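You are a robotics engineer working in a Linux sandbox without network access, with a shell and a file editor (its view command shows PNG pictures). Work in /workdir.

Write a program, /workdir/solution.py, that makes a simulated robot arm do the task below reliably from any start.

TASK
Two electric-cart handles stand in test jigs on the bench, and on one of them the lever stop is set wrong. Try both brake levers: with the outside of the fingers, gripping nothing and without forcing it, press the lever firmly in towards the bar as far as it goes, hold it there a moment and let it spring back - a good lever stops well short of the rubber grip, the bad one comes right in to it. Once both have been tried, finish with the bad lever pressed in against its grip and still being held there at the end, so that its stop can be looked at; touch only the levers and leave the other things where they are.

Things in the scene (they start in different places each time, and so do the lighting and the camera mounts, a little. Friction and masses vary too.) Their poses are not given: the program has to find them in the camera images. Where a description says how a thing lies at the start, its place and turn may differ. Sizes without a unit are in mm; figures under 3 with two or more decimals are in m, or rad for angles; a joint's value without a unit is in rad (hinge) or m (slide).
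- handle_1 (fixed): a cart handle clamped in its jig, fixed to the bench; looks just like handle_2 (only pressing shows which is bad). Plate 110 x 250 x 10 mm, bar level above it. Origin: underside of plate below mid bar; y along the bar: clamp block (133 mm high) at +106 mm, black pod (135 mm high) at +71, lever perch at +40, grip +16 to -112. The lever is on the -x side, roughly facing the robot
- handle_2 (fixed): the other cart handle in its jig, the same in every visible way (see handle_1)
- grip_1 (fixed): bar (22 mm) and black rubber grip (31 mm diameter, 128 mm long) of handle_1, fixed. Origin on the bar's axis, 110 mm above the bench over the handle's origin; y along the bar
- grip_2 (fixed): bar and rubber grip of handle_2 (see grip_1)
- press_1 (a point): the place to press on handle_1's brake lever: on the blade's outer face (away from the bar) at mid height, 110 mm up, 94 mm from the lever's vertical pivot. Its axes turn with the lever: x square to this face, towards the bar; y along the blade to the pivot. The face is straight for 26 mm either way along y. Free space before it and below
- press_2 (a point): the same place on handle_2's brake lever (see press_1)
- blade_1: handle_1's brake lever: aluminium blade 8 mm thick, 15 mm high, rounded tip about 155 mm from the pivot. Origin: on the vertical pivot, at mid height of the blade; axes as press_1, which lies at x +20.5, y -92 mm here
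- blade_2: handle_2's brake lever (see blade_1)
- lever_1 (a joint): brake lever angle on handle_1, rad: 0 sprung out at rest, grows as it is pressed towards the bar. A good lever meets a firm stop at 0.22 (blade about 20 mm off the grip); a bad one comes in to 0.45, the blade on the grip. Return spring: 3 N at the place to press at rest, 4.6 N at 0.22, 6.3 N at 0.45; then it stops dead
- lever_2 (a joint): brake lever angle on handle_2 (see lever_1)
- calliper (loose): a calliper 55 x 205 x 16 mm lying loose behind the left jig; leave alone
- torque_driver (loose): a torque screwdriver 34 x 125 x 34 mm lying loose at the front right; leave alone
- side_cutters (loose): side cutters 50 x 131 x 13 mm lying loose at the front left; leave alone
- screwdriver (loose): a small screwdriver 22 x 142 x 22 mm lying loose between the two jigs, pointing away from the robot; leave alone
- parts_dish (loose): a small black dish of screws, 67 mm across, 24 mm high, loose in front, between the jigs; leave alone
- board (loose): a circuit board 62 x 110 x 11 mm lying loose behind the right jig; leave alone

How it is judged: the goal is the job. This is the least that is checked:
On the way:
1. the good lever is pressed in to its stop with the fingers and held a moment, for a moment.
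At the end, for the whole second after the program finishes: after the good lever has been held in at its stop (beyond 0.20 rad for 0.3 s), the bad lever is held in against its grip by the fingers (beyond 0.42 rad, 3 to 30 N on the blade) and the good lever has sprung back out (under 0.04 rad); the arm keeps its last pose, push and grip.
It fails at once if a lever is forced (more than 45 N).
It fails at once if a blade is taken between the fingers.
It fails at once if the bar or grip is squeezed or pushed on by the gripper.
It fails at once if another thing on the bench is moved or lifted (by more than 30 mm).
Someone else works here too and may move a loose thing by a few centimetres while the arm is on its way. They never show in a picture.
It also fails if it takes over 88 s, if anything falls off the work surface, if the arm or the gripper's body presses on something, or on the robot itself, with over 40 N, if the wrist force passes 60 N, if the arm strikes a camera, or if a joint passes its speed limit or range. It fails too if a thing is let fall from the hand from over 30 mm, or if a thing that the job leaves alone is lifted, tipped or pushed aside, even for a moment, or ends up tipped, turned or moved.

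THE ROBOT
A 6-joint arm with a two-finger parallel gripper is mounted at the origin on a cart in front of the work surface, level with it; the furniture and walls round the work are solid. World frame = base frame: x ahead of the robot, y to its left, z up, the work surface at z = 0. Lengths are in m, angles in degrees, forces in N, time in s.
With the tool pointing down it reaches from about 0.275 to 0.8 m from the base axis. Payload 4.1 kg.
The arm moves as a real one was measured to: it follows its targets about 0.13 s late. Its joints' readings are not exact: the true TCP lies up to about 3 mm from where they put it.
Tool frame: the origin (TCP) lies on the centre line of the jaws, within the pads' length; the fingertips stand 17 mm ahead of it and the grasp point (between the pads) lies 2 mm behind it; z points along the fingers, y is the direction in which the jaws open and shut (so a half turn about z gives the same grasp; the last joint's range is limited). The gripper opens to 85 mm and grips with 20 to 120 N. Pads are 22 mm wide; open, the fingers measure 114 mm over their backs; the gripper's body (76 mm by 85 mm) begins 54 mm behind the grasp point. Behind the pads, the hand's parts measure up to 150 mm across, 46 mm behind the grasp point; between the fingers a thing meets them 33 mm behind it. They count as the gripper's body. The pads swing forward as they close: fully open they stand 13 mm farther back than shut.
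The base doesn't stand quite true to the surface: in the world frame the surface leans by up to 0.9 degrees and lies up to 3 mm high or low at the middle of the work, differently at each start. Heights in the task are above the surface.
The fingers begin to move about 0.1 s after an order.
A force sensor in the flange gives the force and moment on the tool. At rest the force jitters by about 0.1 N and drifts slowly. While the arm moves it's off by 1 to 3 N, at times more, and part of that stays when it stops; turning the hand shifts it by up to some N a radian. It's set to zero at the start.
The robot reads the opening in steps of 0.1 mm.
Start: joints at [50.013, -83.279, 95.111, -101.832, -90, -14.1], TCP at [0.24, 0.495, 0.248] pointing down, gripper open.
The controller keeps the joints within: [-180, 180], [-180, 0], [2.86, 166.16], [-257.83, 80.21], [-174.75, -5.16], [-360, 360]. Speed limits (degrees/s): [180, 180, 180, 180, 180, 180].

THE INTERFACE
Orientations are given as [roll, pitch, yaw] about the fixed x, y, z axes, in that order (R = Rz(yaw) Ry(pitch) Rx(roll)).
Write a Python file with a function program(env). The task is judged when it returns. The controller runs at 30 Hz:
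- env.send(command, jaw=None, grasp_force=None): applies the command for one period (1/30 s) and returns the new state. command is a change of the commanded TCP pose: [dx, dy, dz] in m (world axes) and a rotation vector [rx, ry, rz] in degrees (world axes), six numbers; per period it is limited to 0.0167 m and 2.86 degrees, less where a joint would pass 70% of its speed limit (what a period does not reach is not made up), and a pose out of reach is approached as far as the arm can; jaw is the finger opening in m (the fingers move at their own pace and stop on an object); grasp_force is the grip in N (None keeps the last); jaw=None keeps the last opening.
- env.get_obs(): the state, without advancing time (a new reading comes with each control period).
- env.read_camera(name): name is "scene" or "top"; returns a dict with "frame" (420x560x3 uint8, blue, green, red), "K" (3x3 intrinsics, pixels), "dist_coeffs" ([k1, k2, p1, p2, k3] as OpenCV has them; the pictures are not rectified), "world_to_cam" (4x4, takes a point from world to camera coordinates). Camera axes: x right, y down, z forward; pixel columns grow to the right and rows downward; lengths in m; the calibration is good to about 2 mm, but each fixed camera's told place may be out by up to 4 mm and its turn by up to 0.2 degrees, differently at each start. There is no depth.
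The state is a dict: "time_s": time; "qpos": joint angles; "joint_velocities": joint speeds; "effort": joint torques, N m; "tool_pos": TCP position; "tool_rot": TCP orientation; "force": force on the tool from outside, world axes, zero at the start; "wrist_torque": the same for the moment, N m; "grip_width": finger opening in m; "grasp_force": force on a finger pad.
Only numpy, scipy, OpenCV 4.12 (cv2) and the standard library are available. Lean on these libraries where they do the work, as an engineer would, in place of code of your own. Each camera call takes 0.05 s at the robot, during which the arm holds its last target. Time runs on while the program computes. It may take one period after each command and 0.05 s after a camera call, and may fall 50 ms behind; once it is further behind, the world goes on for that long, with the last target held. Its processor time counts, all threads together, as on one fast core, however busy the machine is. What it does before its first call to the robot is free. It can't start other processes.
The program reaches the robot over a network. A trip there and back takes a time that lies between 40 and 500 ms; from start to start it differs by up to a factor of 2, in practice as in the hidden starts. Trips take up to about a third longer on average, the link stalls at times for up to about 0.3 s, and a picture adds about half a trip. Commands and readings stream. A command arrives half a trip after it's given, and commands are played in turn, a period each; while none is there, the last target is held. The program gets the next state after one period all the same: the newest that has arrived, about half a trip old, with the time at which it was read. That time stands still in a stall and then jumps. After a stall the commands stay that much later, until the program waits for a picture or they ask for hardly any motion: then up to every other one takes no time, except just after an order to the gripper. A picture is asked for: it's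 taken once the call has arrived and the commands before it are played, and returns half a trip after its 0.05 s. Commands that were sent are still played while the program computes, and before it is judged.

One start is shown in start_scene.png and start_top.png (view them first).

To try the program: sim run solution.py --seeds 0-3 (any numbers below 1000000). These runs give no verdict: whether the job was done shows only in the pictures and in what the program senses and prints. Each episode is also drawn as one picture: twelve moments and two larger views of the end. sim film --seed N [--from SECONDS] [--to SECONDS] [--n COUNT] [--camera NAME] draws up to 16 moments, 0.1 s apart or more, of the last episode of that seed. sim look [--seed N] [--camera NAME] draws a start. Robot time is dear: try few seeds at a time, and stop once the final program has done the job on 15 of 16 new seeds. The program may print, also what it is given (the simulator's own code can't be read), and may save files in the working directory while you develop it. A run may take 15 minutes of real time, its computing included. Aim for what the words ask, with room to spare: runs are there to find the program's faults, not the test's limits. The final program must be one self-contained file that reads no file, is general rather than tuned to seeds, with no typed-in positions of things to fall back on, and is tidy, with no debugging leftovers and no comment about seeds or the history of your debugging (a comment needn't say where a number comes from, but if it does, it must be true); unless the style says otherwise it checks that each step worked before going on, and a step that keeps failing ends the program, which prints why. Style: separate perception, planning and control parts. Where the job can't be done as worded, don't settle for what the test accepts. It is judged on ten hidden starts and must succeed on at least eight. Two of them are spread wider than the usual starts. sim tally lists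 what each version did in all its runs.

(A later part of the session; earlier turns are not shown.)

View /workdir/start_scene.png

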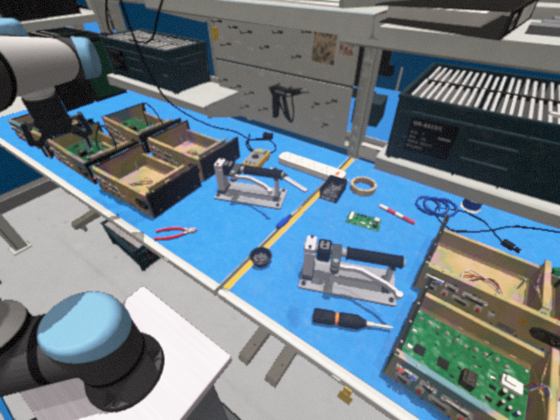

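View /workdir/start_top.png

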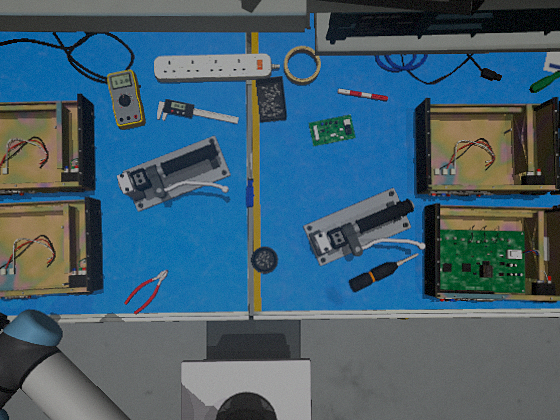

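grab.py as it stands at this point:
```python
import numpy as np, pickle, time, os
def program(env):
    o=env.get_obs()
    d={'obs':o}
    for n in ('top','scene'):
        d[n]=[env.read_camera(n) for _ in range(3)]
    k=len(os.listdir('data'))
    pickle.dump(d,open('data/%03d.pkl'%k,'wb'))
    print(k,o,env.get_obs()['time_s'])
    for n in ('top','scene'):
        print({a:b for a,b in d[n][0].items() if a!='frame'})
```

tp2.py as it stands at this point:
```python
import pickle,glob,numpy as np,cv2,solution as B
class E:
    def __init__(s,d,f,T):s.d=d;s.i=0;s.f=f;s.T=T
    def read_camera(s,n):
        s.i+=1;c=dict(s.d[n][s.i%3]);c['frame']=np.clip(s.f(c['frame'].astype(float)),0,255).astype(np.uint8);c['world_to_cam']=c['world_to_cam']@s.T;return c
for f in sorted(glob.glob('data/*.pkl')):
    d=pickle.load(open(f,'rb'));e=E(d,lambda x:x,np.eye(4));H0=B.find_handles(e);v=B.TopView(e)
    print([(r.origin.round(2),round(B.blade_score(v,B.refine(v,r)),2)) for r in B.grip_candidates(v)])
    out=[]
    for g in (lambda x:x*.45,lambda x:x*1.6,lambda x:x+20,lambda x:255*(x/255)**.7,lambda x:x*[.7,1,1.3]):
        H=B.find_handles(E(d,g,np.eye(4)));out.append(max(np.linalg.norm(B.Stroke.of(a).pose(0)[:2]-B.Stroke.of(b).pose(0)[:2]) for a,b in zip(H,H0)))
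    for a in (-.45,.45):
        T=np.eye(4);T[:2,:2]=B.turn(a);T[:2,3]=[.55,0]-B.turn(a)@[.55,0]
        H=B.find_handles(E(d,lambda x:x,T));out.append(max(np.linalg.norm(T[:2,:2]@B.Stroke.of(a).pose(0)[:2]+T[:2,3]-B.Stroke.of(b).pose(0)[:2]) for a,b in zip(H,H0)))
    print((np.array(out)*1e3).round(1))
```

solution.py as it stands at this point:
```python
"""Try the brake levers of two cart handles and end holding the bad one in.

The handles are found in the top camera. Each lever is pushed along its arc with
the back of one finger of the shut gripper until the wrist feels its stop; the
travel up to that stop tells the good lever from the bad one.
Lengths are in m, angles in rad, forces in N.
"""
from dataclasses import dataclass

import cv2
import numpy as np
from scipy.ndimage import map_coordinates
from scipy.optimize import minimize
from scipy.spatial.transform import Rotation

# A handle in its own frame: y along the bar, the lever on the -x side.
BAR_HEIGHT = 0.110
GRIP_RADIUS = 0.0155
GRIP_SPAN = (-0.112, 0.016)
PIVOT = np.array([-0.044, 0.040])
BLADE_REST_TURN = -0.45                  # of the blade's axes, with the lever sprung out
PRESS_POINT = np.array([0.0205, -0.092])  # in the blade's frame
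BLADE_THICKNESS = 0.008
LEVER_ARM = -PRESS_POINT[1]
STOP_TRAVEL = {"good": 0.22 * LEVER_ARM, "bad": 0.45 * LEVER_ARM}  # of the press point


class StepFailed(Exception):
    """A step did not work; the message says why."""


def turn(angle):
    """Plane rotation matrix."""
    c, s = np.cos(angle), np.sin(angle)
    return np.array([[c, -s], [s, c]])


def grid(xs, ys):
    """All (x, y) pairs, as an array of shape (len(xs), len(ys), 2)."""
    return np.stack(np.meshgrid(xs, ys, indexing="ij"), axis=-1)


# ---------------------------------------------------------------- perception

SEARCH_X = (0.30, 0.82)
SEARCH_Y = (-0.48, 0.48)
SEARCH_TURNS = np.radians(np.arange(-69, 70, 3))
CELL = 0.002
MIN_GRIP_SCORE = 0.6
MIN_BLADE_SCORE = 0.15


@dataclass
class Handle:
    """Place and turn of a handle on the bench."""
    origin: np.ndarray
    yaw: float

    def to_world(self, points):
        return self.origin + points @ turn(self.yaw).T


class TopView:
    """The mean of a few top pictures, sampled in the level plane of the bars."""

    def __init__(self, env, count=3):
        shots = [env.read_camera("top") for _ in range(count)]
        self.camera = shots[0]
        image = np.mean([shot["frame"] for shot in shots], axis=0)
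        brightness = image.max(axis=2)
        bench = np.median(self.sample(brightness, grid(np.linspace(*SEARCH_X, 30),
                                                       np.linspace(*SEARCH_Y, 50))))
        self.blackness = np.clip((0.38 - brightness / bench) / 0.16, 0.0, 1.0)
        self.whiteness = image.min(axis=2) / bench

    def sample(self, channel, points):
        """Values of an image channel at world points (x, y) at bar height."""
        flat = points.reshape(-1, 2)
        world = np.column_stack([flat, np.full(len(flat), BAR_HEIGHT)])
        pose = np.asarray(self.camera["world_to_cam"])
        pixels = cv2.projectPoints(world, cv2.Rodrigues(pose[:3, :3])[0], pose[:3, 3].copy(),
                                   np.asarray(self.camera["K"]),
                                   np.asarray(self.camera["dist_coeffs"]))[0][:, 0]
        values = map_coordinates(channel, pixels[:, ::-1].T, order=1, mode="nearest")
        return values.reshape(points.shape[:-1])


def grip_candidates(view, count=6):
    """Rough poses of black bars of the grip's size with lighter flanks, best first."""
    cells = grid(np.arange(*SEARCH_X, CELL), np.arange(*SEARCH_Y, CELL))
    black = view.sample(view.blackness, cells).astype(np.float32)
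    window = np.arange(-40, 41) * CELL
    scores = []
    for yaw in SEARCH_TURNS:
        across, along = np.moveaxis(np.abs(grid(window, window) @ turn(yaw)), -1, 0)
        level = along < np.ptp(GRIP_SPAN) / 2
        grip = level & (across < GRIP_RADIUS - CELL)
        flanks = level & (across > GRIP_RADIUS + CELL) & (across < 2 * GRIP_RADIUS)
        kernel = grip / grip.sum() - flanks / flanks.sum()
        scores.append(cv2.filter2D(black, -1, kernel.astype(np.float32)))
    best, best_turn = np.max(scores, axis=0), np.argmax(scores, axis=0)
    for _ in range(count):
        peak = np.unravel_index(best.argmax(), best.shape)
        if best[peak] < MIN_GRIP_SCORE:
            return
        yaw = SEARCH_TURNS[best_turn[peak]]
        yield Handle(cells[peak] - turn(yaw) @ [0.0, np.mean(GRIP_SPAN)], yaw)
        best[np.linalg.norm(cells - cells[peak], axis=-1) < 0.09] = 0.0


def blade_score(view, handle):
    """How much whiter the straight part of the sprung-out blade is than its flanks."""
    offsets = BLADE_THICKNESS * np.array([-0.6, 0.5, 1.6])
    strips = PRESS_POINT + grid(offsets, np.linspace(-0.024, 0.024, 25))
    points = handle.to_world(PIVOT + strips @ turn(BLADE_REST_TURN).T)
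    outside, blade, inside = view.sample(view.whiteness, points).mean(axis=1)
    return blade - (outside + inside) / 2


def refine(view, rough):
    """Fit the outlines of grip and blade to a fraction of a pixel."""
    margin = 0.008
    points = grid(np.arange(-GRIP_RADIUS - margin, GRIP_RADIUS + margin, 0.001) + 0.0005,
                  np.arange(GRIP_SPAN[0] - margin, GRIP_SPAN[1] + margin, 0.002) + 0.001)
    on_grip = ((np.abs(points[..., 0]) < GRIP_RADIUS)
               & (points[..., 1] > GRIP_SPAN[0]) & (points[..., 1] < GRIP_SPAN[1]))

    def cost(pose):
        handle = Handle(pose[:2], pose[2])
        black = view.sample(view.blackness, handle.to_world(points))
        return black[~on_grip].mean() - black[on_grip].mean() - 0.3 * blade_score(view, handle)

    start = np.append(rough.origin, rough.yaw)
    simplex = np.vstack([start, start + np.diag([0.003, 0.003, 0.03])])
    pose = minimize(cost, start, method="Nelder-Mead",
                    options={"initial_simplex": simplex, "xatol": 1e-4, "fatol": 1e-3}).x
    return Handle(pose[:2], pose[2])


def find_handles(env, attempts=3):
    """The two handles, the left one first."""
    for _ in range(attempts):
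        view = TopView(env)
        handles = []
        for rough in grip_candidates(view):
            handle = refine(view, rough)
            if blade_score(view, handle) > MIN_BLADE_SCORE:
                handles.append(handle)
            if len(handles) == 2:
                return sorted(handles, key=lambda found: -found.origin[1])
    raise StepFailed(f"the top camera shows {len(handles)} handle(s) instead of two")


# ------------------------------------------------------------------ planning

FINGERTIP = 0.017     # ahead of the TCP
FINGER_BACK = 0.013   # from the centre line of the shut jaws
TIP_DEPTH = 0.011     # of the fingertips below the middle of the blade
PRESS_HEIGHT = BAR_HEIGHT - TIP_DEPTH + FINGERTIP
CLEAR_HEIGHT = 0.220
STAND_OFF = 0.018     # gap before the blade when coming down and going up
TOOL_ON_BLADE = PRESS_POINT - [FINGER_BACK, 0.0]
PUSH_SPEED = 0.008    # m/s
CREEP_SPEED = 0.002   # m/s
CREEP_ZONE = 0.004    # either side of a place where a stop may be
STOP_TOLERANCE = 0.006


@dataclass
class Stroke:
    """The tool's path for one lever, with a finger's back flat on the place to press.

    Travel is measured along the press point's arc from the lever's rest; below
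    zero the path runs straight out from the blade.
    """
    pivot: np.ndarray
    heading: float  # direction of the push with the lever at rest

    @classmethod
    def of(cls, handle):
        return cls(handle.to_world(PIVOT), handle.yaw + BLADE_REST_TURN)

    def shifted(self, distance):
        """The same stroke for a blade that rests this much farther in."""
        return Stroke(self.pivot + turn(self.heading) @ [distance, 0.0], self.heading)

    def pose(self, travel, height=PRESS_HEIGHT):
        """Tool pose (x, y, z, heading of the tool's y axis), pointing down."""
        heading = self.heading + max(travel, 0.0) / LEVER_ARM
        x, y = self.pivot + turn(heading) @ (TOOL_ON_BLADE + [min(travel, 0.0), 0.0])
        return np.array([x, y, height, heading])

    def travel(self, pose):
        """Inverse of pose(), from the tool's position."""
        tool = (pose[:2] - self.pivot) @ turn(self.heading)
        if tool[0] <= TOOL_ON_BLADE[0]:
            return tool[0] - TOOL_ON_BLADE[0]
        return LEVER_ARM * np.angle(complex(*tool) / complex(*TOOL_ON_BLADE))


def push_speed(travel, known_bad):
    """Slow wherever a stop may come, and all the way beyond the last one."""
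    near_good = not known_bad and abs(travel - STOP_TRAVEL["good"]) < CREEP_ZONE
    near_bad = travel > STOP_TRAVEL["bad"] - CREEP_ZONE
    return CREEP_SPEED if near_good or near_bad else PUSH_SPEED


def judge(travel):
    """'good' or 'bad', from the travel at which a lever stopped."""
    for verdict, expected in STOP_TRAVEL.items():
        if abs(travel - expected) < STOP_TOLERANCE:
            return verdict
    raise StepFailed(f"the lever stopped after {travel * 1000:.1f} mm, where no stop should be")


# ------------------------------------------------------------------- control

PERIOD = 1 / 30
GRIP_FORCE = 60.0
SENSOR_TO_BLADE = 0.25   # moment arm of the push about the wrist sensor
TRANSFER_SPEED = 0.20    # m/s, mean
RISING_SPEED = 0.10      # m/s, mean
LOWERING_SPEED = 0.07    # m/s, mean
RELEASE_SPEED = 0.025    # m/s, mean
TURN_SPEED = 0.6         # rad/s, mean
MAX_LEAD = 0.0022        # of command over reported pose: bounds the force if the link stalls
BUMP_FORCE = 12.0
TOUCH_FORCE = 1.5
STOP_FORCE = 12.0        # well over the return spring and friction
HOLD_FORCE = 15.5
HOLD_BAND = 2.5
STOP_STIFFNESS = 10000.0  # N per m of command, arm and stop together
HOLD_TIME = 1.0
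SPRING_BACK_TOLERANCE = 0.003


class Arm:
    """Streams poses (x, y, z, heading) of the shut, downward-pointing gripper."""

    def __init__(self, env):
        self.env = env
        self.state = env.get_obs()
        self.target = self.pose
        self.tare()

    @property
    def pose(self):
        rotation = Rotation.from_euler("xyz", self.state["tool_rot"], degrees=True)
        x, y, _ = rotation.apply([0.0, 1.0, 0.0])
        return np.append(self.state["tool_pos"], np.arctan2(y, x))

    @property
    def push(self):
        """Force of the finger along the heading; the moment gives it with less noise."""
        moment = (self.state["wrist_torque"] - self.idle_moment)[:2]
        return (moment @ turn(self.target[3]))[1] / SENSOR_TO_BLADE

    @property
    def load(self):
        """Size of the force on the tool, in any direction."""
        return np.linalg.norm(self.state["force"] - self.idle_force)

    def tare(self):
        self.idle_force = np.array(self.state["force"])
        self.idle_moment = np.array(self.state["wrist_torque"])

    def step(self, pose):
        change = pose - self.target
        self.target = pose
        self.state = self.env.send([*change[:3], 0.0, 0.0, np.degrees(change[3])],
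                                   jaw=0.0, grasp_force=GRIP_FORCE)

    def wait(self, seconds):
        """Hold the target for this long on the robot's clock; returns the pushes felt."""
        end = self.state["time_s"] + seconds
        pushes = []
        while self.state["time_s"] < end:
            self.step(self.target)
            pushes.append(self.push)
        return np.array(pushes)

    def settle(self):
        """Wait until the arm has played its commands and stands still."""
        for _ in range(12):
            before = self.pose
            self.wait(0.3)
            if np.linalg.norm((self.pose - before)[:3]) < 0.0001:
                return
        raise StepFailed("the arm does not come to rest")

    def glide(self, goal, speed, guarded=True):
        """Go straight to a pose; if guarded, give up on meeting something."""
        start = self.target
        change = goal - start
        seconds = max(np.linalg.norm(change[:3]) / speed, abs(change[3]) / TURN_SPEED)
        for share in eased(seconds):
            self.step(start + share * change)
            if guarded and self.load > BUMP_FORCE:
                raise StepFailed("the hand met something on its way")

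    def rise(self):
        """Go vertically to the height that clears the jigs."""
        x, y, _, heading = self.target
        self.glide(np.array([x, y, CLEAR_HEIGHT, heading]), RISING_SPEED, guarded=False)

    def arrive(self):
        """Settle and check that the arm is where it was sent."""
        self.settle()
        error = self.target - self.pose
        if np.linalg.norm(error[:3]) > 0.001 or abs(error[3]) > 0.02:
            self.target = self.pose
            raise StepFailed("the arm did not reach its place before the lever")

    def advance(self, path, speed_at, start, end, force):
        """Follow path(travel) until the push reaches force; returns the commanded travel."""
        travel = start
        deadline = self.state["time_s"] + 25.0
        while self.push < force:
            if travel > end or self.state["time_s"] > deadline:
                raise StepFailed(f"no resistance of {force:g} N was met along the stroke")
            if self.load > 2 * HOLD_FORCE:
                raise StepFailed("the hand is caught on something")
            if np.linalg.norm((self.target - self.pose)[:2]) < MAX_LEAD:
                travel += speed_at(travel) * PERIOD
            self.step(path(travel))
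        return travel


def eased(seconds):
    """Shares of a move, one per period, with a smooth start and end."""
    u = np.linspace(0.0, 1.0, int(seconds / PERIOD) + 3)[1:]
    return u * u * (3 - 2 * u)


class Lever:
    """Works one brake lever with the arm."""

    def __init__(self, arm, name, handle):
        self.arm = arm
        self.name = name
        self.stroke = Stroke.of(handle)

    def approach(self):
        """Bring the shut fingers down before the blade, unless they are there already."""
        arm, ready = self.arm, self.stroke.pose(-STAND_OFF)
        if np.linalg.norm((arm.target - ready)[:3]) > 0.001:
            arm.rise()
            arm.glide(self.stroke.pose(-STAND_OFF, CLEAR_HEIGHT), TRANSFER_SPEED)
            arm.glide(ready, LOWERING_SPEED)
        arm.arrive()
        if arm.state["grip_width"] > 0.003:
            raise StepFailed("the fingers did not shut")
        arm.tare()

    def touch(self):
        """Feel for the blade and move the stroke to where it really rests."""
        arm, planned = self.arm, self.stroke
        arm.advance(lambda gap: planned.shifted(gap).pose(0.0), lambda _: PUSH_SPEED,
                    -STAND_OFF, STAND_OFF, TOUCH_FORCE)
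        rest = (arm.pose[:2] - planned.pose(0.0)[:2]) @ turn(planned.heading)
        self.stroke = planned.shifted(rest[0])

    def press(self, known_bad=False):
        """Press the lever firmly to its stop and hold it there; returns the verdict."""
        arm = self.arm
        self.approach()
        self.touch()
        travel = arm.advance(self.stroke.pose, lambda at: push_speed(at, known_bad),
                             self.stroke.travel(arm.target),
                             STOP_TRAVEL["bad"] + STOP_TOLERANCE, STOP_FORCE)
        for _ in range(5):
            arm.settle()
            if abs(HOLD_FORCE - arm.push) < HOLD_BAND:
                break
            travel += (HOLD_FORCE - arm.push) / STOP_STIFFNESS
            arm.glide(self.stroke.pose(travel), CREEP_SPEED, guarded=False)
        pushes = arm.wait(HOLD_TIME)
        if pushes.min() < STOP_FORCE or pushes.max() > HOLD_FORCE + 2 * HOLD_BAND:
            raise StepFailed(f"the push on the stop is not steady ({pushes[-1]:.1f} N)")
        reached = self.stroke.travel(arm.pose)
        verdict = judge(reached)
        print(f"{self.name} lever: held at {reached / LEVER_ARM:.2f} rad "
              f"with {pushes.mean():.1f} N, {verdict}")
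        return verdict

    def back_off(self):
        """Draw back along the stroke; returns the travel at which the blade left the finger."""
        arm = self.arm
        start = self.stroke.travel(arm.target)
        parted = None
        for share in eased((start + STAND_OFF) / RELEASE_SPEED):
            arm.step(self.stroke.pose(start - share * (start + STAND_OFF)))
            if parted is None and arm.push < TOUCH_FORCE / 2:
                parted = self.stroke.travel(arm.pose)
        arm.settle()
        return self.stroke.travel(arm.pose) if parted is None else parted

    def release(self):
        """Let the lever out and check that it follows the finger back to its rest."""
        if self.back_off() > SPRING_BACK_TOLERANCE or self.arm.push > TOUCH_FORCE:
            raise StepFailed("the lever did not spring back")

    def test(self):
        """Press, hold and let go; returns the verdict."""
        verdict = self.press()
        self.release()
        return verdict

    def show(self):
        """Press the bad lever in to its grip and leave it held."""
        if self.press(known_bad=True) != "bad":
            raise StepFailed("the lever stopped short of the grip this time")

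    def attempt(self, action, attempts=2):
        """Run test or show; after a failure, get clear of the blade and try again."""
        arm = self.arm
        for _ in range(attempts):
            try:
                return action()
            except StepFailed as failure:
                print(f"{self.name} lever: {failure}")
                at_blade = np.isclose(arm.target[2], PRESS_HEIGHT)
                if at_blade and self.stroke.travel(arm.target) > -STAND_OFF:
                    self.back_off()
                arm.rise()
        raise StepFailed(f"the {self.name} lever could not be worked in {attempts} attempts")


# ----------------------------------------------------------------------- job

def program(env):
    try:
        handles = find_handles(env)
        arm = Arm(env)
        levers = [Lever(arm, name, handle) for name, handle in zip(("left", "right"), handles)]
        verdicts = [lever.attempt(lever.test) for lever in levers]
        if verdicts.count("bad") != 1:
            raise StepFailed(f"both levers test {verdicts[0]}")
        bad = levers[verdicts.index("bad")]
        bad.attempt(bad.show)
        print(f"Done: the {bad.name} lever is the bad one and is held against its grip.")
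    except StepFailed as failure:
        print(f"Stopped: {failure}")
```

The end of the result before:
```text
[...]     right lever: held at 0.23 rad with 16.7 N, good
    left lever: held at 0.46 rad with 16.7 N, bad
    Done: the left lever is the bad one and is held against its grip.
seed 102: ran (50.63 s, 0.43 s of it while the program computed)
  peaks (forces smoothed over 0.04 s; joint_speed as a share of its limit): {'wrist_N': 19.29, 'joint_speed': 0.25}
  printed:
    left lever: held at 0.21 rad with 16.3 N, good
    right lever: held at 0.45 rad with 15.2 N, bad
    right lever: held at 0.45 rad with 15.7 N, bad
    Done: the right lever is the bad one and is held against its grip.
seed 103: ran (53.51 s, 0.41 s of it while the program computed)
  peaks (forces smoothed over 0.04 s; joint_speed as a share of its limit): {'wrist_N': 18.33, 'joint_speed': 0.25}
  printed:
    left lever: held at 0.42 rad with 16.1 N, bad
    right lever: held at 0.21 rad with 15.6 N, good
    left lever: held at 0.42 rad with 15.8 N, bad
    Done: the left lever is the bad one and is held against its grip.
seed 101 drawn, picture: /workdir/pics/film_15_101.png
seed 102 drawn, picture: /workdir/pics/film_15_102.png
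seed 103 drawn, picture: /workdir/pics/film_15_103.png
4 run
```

```bash
cd /workdir; sim run grab.py --seeds 100 >/dev/null; python - <<'E'
import pickle,cv2,numpy as np
d=pickle.load(open('data/004.pkl','rb'))
cv2.imwrite('t.png',cv2.resize(np.hstack([d['top'][0]['frame'],d['scene'][0]['frame']]),None,fx=1.7,fy=1.7,interpolation=cv2.INTER_CUBIC))
E
```

View /workdir/t.png

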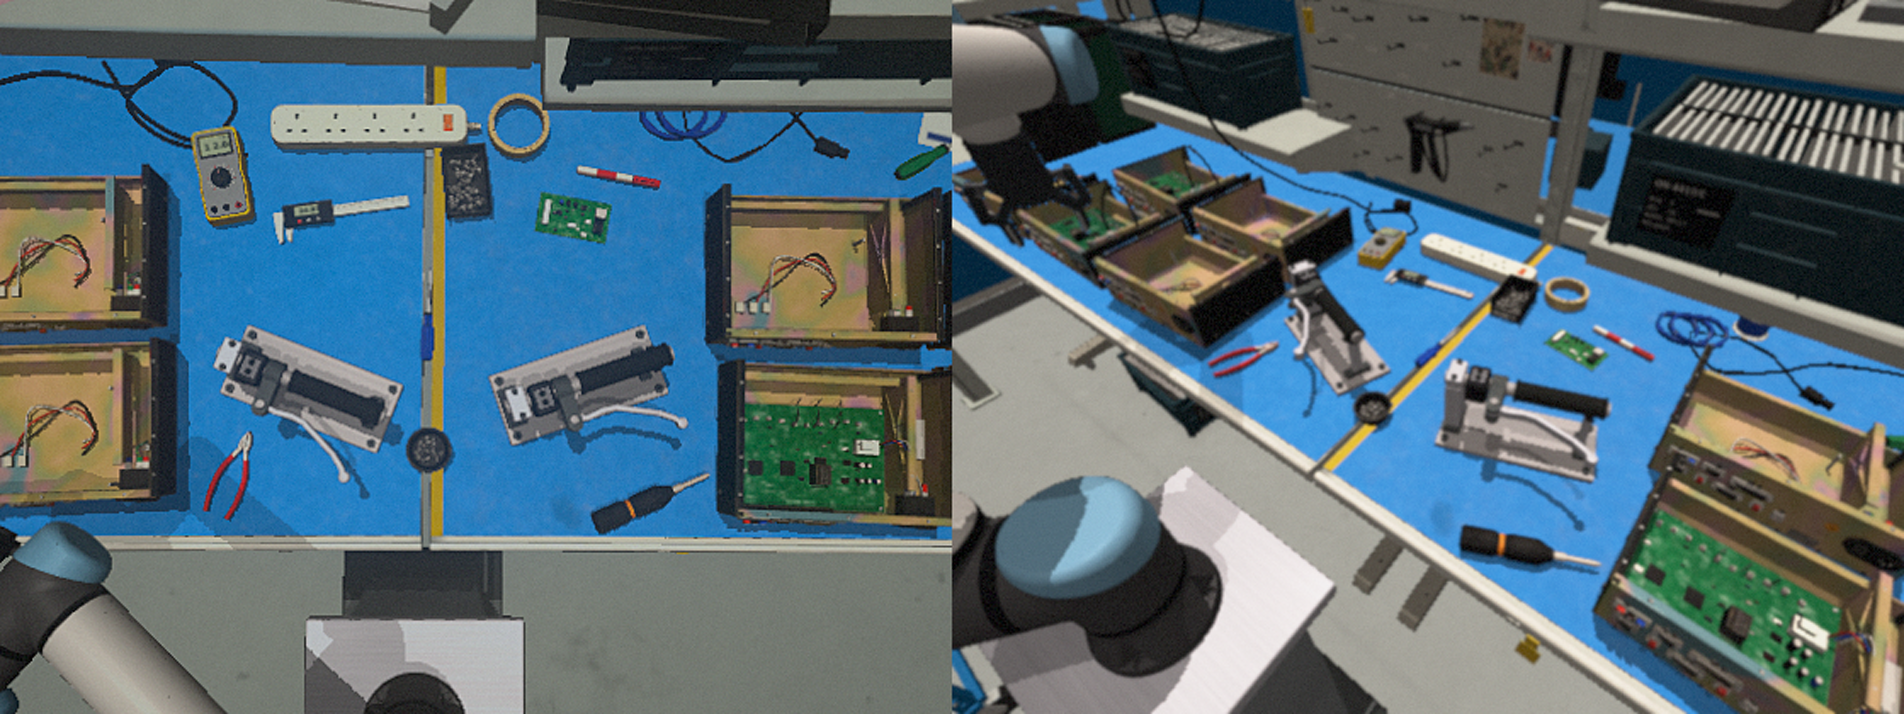

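```bash
cd /workdir; mkdir -p looks; for s in 100 $(seq 200 239); do p=$(sim look --seed $s --camera top | sed 's/.*picture: //'); cp $p looks/$s.png; done; python - <<'E'
import pickle,cv2,numpy as np,glob,solution as B
d=pickle.load(open('data/004.pkl','rb'));a=cv2.imread('looks/100.png');print(a.shape,(a.astype(float)-d['top'][0]['frame']).std() if a.shape==(420,560,3) else '')
for f in sorted(glob.glob('looks/*')):
    v=cv2.blur(cv2.imread(f),(2,2)).max(2)[100:310,60:480];print(f,np.percentile(v,[.5,2,4,50]))
E
```

```text
(420, 560, 3) 4.537599924293591
looks/100.png [ 39.  42.  47. 180.]
looks/200.png [  3.   6.  13. 156.]
looks/201.png [  3.   7.  13. 148.]
looks/202.png [  5.   8.  15. 162.]
looks/203.png [  6.   9.  16. 153.]
looks/204.png [  6.  10.  17. 176.]
looks/205.png [  6.  10.  16. 126.]
looks/206.png [ 29.  34.  39. 163.]
looks/207.png [  5.   8.  14. 148.]
looks/208.png [  6.  10.  20. 184.]
looks/209.png [  8.  16.  26. 155.]
looks/210.png [  4.   7.  12. 155.]
looks/211.png [  9.  14.  21. 156.]
looks/212.png [  9.  16.  25. 156.]
looks/213.png [ 27.  32.  36. 162.]
looks/214.png [ 34.  39.  42. 179.]
looks/215.png [  6.  10.  17. 175.]
looks/216.png [  5.   8.  16. 168.]
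looks/217.png [  6.  14.  28. 170.]
looks/218.png [  5.   9.  16. 149.]
looks/219.png [ 25.  28.  33. 158.]
looks/220.png [ 12.  27.  41. 180.]
looks/221.png [  9.  24.  30. 156.]
looks/222.png [ 19.  31.  38. 153.]
looks/223.png [  9.  14.  22. 173.]
looks/224.png [ 31.  35.  39. 163.]
looks/225.png [  4.   7.  13. 157.]
looks/226.png [  9.  21.  29. 160.]
looks/227.png [ 29.  33.  37. 163.]
looks/228.png [  8.  16.  26. 169.]
looks/229.png [ 12.  21.  28. 170.]
looks/230.png [  5.   8.  14. 172.]
looks/231.png [ 23.  32.  39. 178.]
looks/232.png [  4.   8.  16. 181.]
looks/233.png [  5.   9.  15. 147.]
looks/234.png [  7.  11.  17. 154.]
looks/235.png [ 21.  25.  30. 157.]
looks/236.png [  4.   7.  15. 177.]
looks/237.png [  7.  11.  18. 179.]
looks/238.png [  5.   8.  14. 156.]
looks/239.png [  4.   8.  16. 182.]
```

```bash
cd /workdir; python - <<'E'
s=open('solution.py').read()
def R(a,b):
    global s
    assert s.count(a)==1,a
    s=s.replace(a,b)
R('''        bench = np.median(self.sample(brightness, grid(np.linspace(*SEARCH_X, 30),
                                                       np.linspace(*SEARCH_Y, 50))))
        self.blackness = np.clip((0.38 - brightness / bench) / 0.16, 0.0, 1.0)
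        self.whiteness = image.min(axis=2) / bench
''','''        work_area = grid(np.linspace(*SEARCH_X, 100), np.linspace(*SEARCH_Y, 180))
        black, bench = np.percentile(self.sample(brightness, work_area), [2, 50])
        level = (brightness - black) / (bench - black)
        self.blackness = np.clip(0.5 + (black_limit - level) / BLACK_RAMP, 0.0, 1.0)
        self.whiteness = (image.min(axis=2) - black) / (bench - black)
''')
R("def __init__(self, env, count=3):","def __init__(self, env, black_limit, count=3):")
R("MIN_GRIP_SCORE = 0.6\n","""BLACK_LIMITS = (0.24, 0.34, 0.15)  # tried in turn; 0 is the picture's black, 1 the bench
BLACK_RAMP = 0.14
MIN_GRIP_SCORE = 0.6
""")
R('''def find_handles(env, attempts=3):''','def find_handles(env):')
R('''    for _ in range(attempts):
        view = TopView(env)''','''    for black_limit in BLACK_LIMITS:
        view = TopView(env, black_limit)''')
open('solution.py','w').write(s)
E
cat > tp3.py <<'E'
import pickle,glob,numpy as np,cv2,solution as B
c0=pickle.load(open('data/000.pkl','rb'))['top'][0]
class E:
    def __init__(s,im):s.im=im
    def read_camera(s,n):return dict(c0,frame=s.im)
T=[]
for f in sorted(glob.glob('looks/*')):
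    e=E(cv2.imread(f));v=B.TopView(e,.24);lv=B.TopView(e,.5);H=B.find_handles(e)
    im=e.im.max(2).astype(float);bl,be=np.percentile(v.sample(im,B.grid(np.linspace(*B.SEARCH_X,100),np.linspace(*B.SEARCH_Y,180))),[2,50]);l=(im-bl)/(be-bl)
    g=lambda h,xs:v.sample(l,h.to_world(B.grid(xs,np.linspace(-.09,0,20)))).mean(1)
    print(f[6:9],'grip',[round(float(g(h,[-.008,0,.008]).max()),2) for h in H],'flank',[round(float(g(h,[-.022,.022]).min()),2) for h in H],'blade',[round(float(B.blade_score(v,B.refine(v,r))),2) for r in B.grip_candidates(v)],[round(np.degrees(h.yaw)) for h in H])
    for h in H:
        P=h.to_world(B.grid(np.arange(.04,-.12,-.001),np.arange(.08,-.13,-.001)))
        t=np.dstack([v.sample(e.im[...,k].astype(float),P) for k in range(3)]).astype(np.uint8).copy()
        cv2.circle(t,(132,105),2,(0,0,255),-1);cv2.circle(t,(40,84),2,(0,255,0),-1);T.append(t)
T=T[:81];cv2.imwrite('t.png',np.vstack([np.hstack(T[i:i+9]) for i in range(0,81,9)]))
E
python tp3.py
```

View /workdir/t.png

```text
100 grip [0.13, 0.12] flank [0.46, 0.38] blade [0.98, 0.95] [-22, 17]
200 grip [0.11, 0.1] flank [0.85, 0.79] blade [0.86, 0.72] [-17, -8]
201 grip [0.11, 0.11] flank [0.99, 0.88] blade [0.58, 0.58, 0.01] [1, -1]
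202 grip [0.1, 0.1] flank [0.46, 0.38] blade [1.13, 0.76, -0.09] [-22, -24]
203 grip [0.12, 0.12] flank [0.69, 0.74] blade [0.87, 0.67] [-14, -4]
204 grip [0.11, 0.1] flank [0.54, 0.71] blade [0.44, 0.79] [4, 19]
205 grip [0.16, 0.17] flank [1.14, 1.01] blade [1.05, 1.1, 0.0] [-15, -19]
206 grip [0.13, 0.11] flank [0.5, 0.79] blade [0.92, 0.92] [-9, 16]
207 grip [0.1, 0.1] flank [0.52, 0.57] blade [0.89, 0.79] [-9, -10]
208 grip [0.09, 0.1] flank [0.48, 0.44] blade [0.67, 0.69, 0.0] [0, 18]
209 grip [0.15, 0.17] flank [0.45, 0.42] blade [0.33, 0.59, 0.23] [9, -23]
210 grip [0.09, 0.1] flank [0.96, 0.83] blade [0.77, 0.71] [-2, 5]
211 grip [0.1, 0.1] flank [0.67, 0.73] blade [0.41, 0.94] [5, 2]
212 grip [0.22, 0.22] flank [0.53, 0.59] blade [0.68, 0.44] [6, 11]
213 grip [0.11, 0.11] flank [0.42, 0.38] blade [0.74, 0.79, 0.34] [-20, -6]
214 grip [0.13, 0.13] flank [0.72, 0.77] blade [0.93, 0.71, 0.01] [-5, 2]
215 grip [0.1, 0.09] flank [0.86, 0.39] blade [0.64, 0.84, 0.13] [14, 2]
216 grip [0.1, 0.1] flank [0.57, 0.53] blade [0.96, 0.63, -0.01] [-24, 0]
217 grip [0.07, 0.34] flank [0.8, 0.77] blade [0.63] [6, 9]
218 grip [0.11, 0.11] flank [0.91, 0.52] blade [0.88, 0.65, 0.12] [6, -18]
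219 grip [0.11, 0.1] flank [0.42, 0.57] blade [0.95, 0.7, 0.29] [-15, 22]
220 grip [0.11, 0.2] flank [1.01, 0.4] blade [0.54, 0.79] [22, 19]
221 grip [0.08, 0.18] flank [0.82, 0.76] blade [0.55, 0.7] [8, -13]
222 grip [0.16, 0.15] flank [0.44, 0.4] blade [0.54, 0.63] [17, -23]
223 grip [0.1, 0.11] flank [0.47, 0.47] blade [1.01, 0.62] [7, -9]
224 grip [0.11, 0.08] flank [0.42, 0.35] blade [0.8, 0.9, 0.37] [19, -19]
225 grip [0.09, 0.09] flank [0.9, 0.78] blade [0.77, 0.84, 0.04] [-14, 9]
226 grip [0.16, 0.16] flank [0.53, 0.88] blade [0.4, 0.58, 0.01] [13, -22]
227 grip [0.13, 0.1] flank [0.51, 0.42] blade [0.63, 0.66] [22, -6]
228 grip [0.16, 0.13] flank [0.43, 0.43] blade [0.79, 0.81, -0.06] [-12, 19]
229 grip [0.12, 0.12] flank [0.94, 0.7] blade [0.64, 0.44] [-9, -7]
230 grip [0.1, 0.09] flank [0.47, 0.44] blade [0.53, 0.79, -0.04] [18, 21]
231 grip [0.14, 0.08] flank [0.72, 0.61] blade [0.84, 0.59] [-17, -4]
232 grip [0.09, 0.09] flank [0.84, 0.85] blade [0.53, 0.55] [-8, -13]
233 grip [0.12, 0.12] flank [0.69, 0.85] blade [0.73, 0.44, 0.02] [-6, -3]
234 grip [0.13, 0.12] flank [0.85, 0.78] blade [0.88, 0.65, -0.08] [-10, -15]
235 grip [0.1, 0.1] flank [0.4, 0.44] blade [0.71, 0.6] [-9, -21]
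236 grip [0.1, 0.1] flank [0.39, 0.45] blade [0.6, 0.51, 0.01] [5, 11]
237 grip [0.09, 0.09] flank [0.66, 0.37] blade [0.56, 0.74] [16, 1]
238 grip [0.1, 0.09] flank [0.53, 0.52] blade [0.45, 0.68] [3, -9]
239 grip [0.1, 0.1] flank [0.29, 0.28] blade [0.56, 0.39, -0.06] [-6, -22]
```

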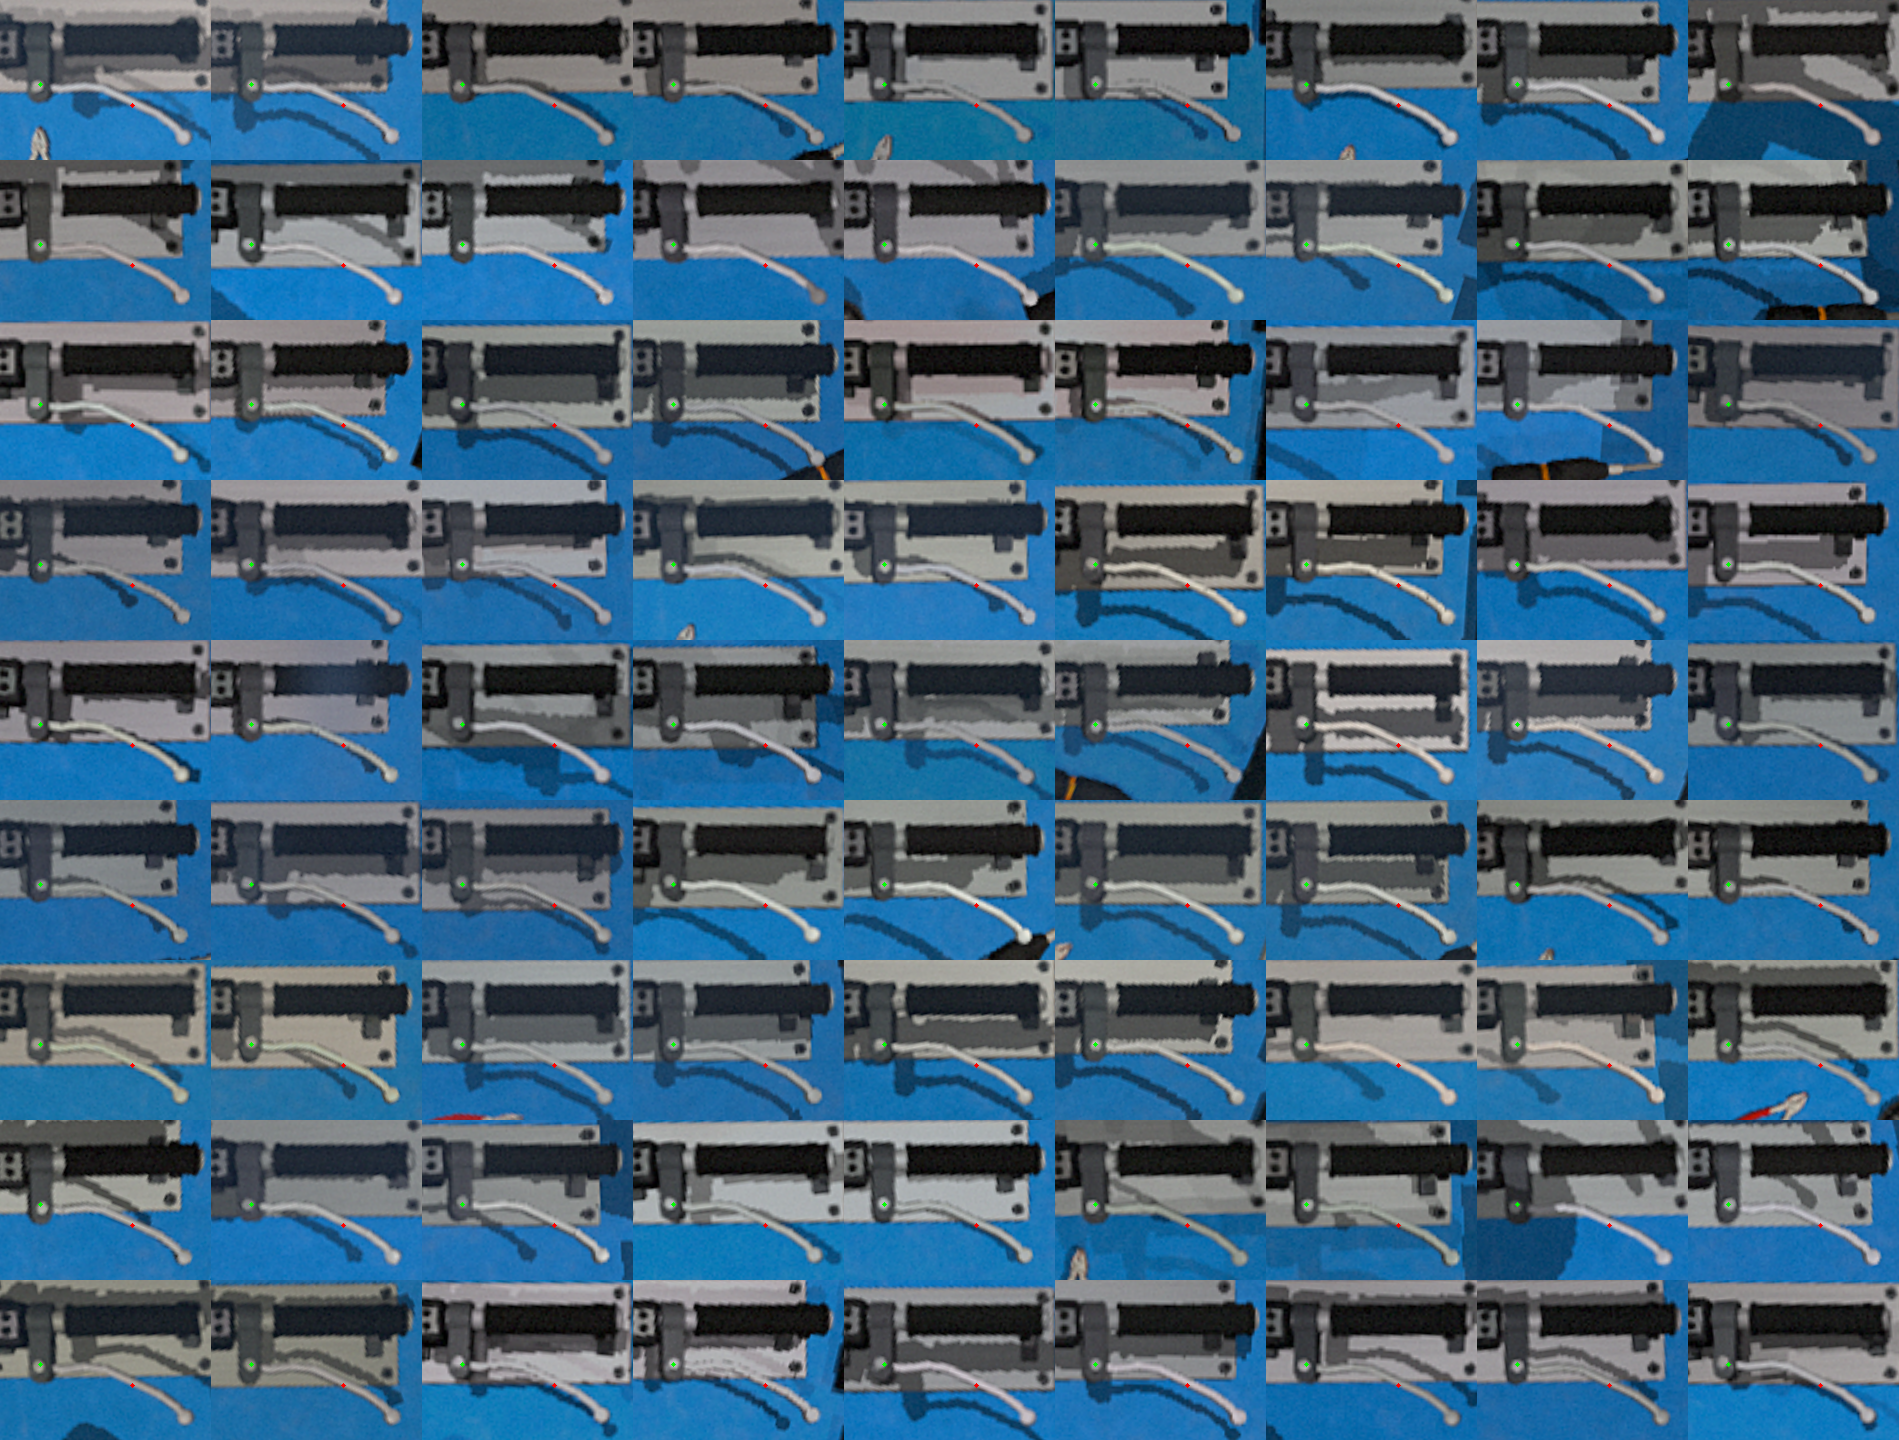

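```bash
cd /workdir; python - <<'E'
s=open('solution.py').read()
def R(a,b):
    global s
    assert s.count(a)==1,a
    s=s.replace(a,b)
R("MIN_GRIP_SCORE = 0.6\nMIN_BLADE_SCORE = 0.15\n",'''MIN_GRIP_SCORE = 0.4
MIN_LIKENESS = 0.7
# Lines (from, to) in the handle's frame, mm, and how white each looks from above.
LANDMARKS = (
    ((0, 10), (0, -105), 0.0),        # grip
    ((-12, 42), (12, 42), 0.3),       # lever perch
    ((-8, 108), (8, 108), 1.0),       # clamp block
    ((-46, 20), (-47, -18), 1.0),     # root of the blade
    ((-50, -24), (-74, -76), 1.0),    # straight part of the blade
    ((-92, -97), (-98, -102), 1.0),   # its tip
    ((-76, -45), (-105, -80), 0.0),   # bench before the blade
)
''')
R('''def refine(view, rough):''','''def likeness(view, handle):
    """Correlation of the picture with the light and dark parts of a handle."""
    lines = np.array([np.linspace(start, end, 10) for start, end, _ in LANDMARKS]) / 1000
    seen = view.sample(view.whiteness, handle.to_world(lines))
    expected = np.repeat([shade for _, _, shade in LANDMARKS], 10)
    return np.corrcoef(seen.ravel(), expected)[0, 1]


def refine(view, rough):''')
a=s.index("    for black_limit in BLACK_LIMITS:");b=s.index('    raise StepFailed(f"the top camera')
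s=s[:a]+'''    handles = []
    for black_limit in BLACK_LIMITS:
        view = TopView(env, black_limit)
        for rough in grip_candidates(view):
            if any(np.linalg.norm(rough.origin - known.origin) < 0.1 for known in handles):
                continue
            handle = refine(view, rough)
            if likeness(view, handle) > MIN_LIKENESS:
                handles.append(handle)
            if len(handles) == 2:
                return sorted(handles, key=lambda found: -found.origin[1])
'''+s[b:]
R("(0.24, 0.34, 0.15)","(0.24, 0.36, 0.15, 0.5)")
open('solution.py','w').write(s)
E
for s in $(seq 240 299); do p=$(sim look --seed $s --camera top | sed 's/.*picture: //'); mv $p looks/$s.png; done
cat > tp3.py <<'E'
import pickle,glob,numpy as np,cv2,solution as B
c0=pickle.load(open('data/000.pkl','rb'))['top'][0]
class E:
    n=0
    def __init__(s,im):s.im=im
    def read_camera(s,n):s.n+=1;return dict(c0,frame=s.im)
T=[];F=[]
for f in sorted(glob.glob('looks/*')):
    e=E(cv2.imread(f))
    try:H=B.find_handles(e)
    except B.StepFailed as x:print(f,x);continue
    if e.n>3:print(f,'rounds',e.n/3)
    for lim in (.24,.5):
        v=B.TopView(e,lim)
        for r in B.grip_candidates(v):
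            if min(np.linalg.norm(r.origin-h.origin) for h in H)>.04:F.append(B.likeness(v,B.refine(v,r)))
    for h in H:
        P=h.to_world(B.grid(np.arange(.04,-.12,-.001),np.arange(.08,-.13,-.001)))
        t=np.dstack([v.sample(e.im[...,k].astype(float),P) for k in range(3)]).astype(np.uint8).copy()
        cv2.circle(t,(132,105),2,(0,0,255),-1);cv2.circle(t,(40,84),2,(0,255,0),-1);cv2.putText(t,f[6:9],(0,150),0,.5,(255,255,255));T.append((B.likeness(v,h),t))
T.sort(key=lambda x:x[0]);print(len(T),np.round([t[0] for t in T[:12]],2),len(F),np.sort(F)[-8:].round(2))
cv2.imwrite('t.png',np.vstack([np.hstack([t[1] for t in T[i:i+8]]) for i in range(0,32,8)]))
E
python tp3.py; python tp2.py
```

View /workdir/t.png

```text
looks/217.png rounds 2.0
looks/274.png rounds 2.0
looks/287.png rounds 4.0
202 [0.87 0.91 0.92 0.93 0.94 0.95 0.97 0.97 0.98 0.98 0.98 0.98] 808 [0.71 0.71 0.71 0.72 0.73 0.76 0.76 0.81]
Traceback (most recent call last):
  File "/workdir/tp2.py", line 7, in <module>
    d=pickle.load(open(f,'rb'));e=E(d,lambda x:x,np.eye(4));H0=B.find_handles(e);v=B.TopView(e)
                                                                                   ~~~~~~~~~^^^
TypeError: TopView.__init__() missing 1 required positional argument: 'black_limit'
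```

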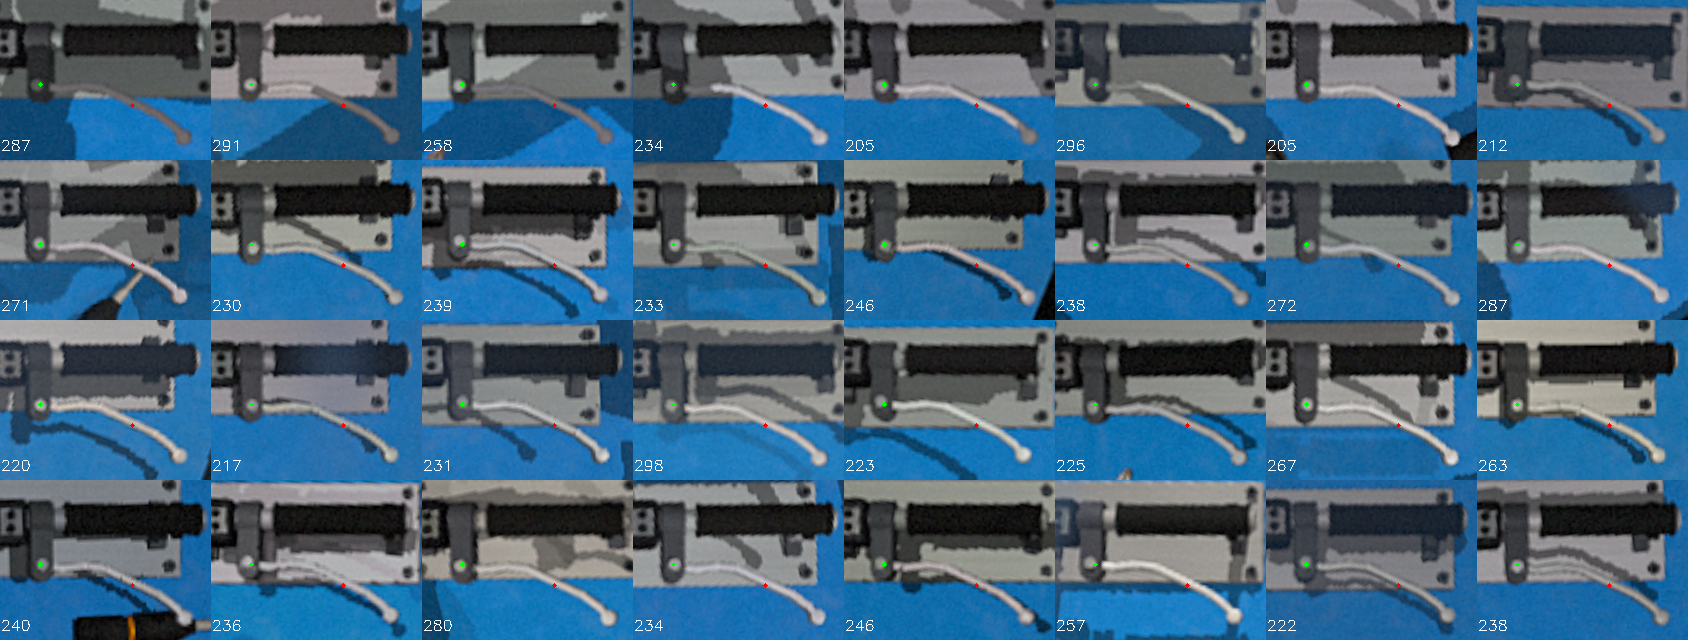

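```bash
cd /workdir; python - <<'E'
s=open('solution.py').read()
def R(a,b):
    global s
    assert s.count(a)==1,a
    s=s.replace(a,b)
R("MIN_LIKENESS = 0.7\n","SURE_LIKENESS = 0.88\nMIN_LIKENESS = 0.72\n")
R("""    ((-76, -45), (-105, -80), 0.0),   # bench before the blade
""","""    ((28, 10), (28, -80), 0.7),       # plate behind the grip
    ((-76, -45), (-105, -80), 0.0),   # bench before the blade
    ((-112, -100), (-95, -118), 0.0),  # bench beyond the tip
""")
R("        return black[~on_grip].mean() - black[on_grip].mean() - 0.3 * blade_score(view, handle)\n",
"""        return (black[~on_grip].mean() - black[on_grip].mean()
                - 0.3 * blade_score(view, handle) - likeness(view, handle))
""")
a=s.index("    handles = []\n    for black_limit");b=s.index('\n\n# ------------------------------------------------------------------ planning')
s=s[:a]+'''    fits = []
    for black_limit in BLACK_LIMITS:
        view = TopView(env, black_limit)
        for rough in grip_candidates(view):
            handle = refine(view, rough)
            fits.append((likeness(view, handle), handle))
            if pair := best_pair(fits, SURE_LIKENESS):
                return pair
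    if pair := best_pair(fits, MIN_LIKENESS):
        return pair
    raise StepFailed("the top camera does not show two handles")
'''+s[b:]
R('''def find_handles(env):
    """The two handles, the left one first."""''','''def best_pair(fits, least):
    """The two best separate handles of (likeness, handle) fits, the left one first, or None."""
    ranked = [handle for score, handle in sorted(fits, key=lambda fit: -fit[0]) if score > least]
    for other in ranked[1:]:
        if np.linalg.norm(other.origin - ranked[0].origin) > 0.1:
            return sorted([ranked[0], other], key=lambda handle: -handle.origin[1])
    return None


def find_handles(env):
    """The two handles, the left one first; looks again while the match is doubtful."""''')
open('solution.py','w').write(s)
E
sed -i 's/B.TopView(e)/B.TopView(e,.24)/; /blade_score/d' tp2.py; python tp2.py & python tp3.py; wait
```

View /workdir/t.png

```text
[0.  0.7 0.  0.7 0.5 0.  0. ]
[0.  0.7 0.  0.3 0.5 0.  0. ]
[0.  0.  0.  0.1 0.2 0.1 0.1]
[0.  1.3 0.  0.6 1.1 0.1 0. ]
[0.  1.  0.  0.1 0.4 0.2 0. ]
looks/217.png rounds 2.0
looks/274.png rounds 2.0
looks/287.png rounds 4.0
202 [0.88 0.93 0.94 0.95 0.95 0.96 0.96 0.96 0.97 0.97 0.97 0.97] 808 [0.57 0.57 0.57 0.58 0.58 0.61 0.63 0.63]
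```

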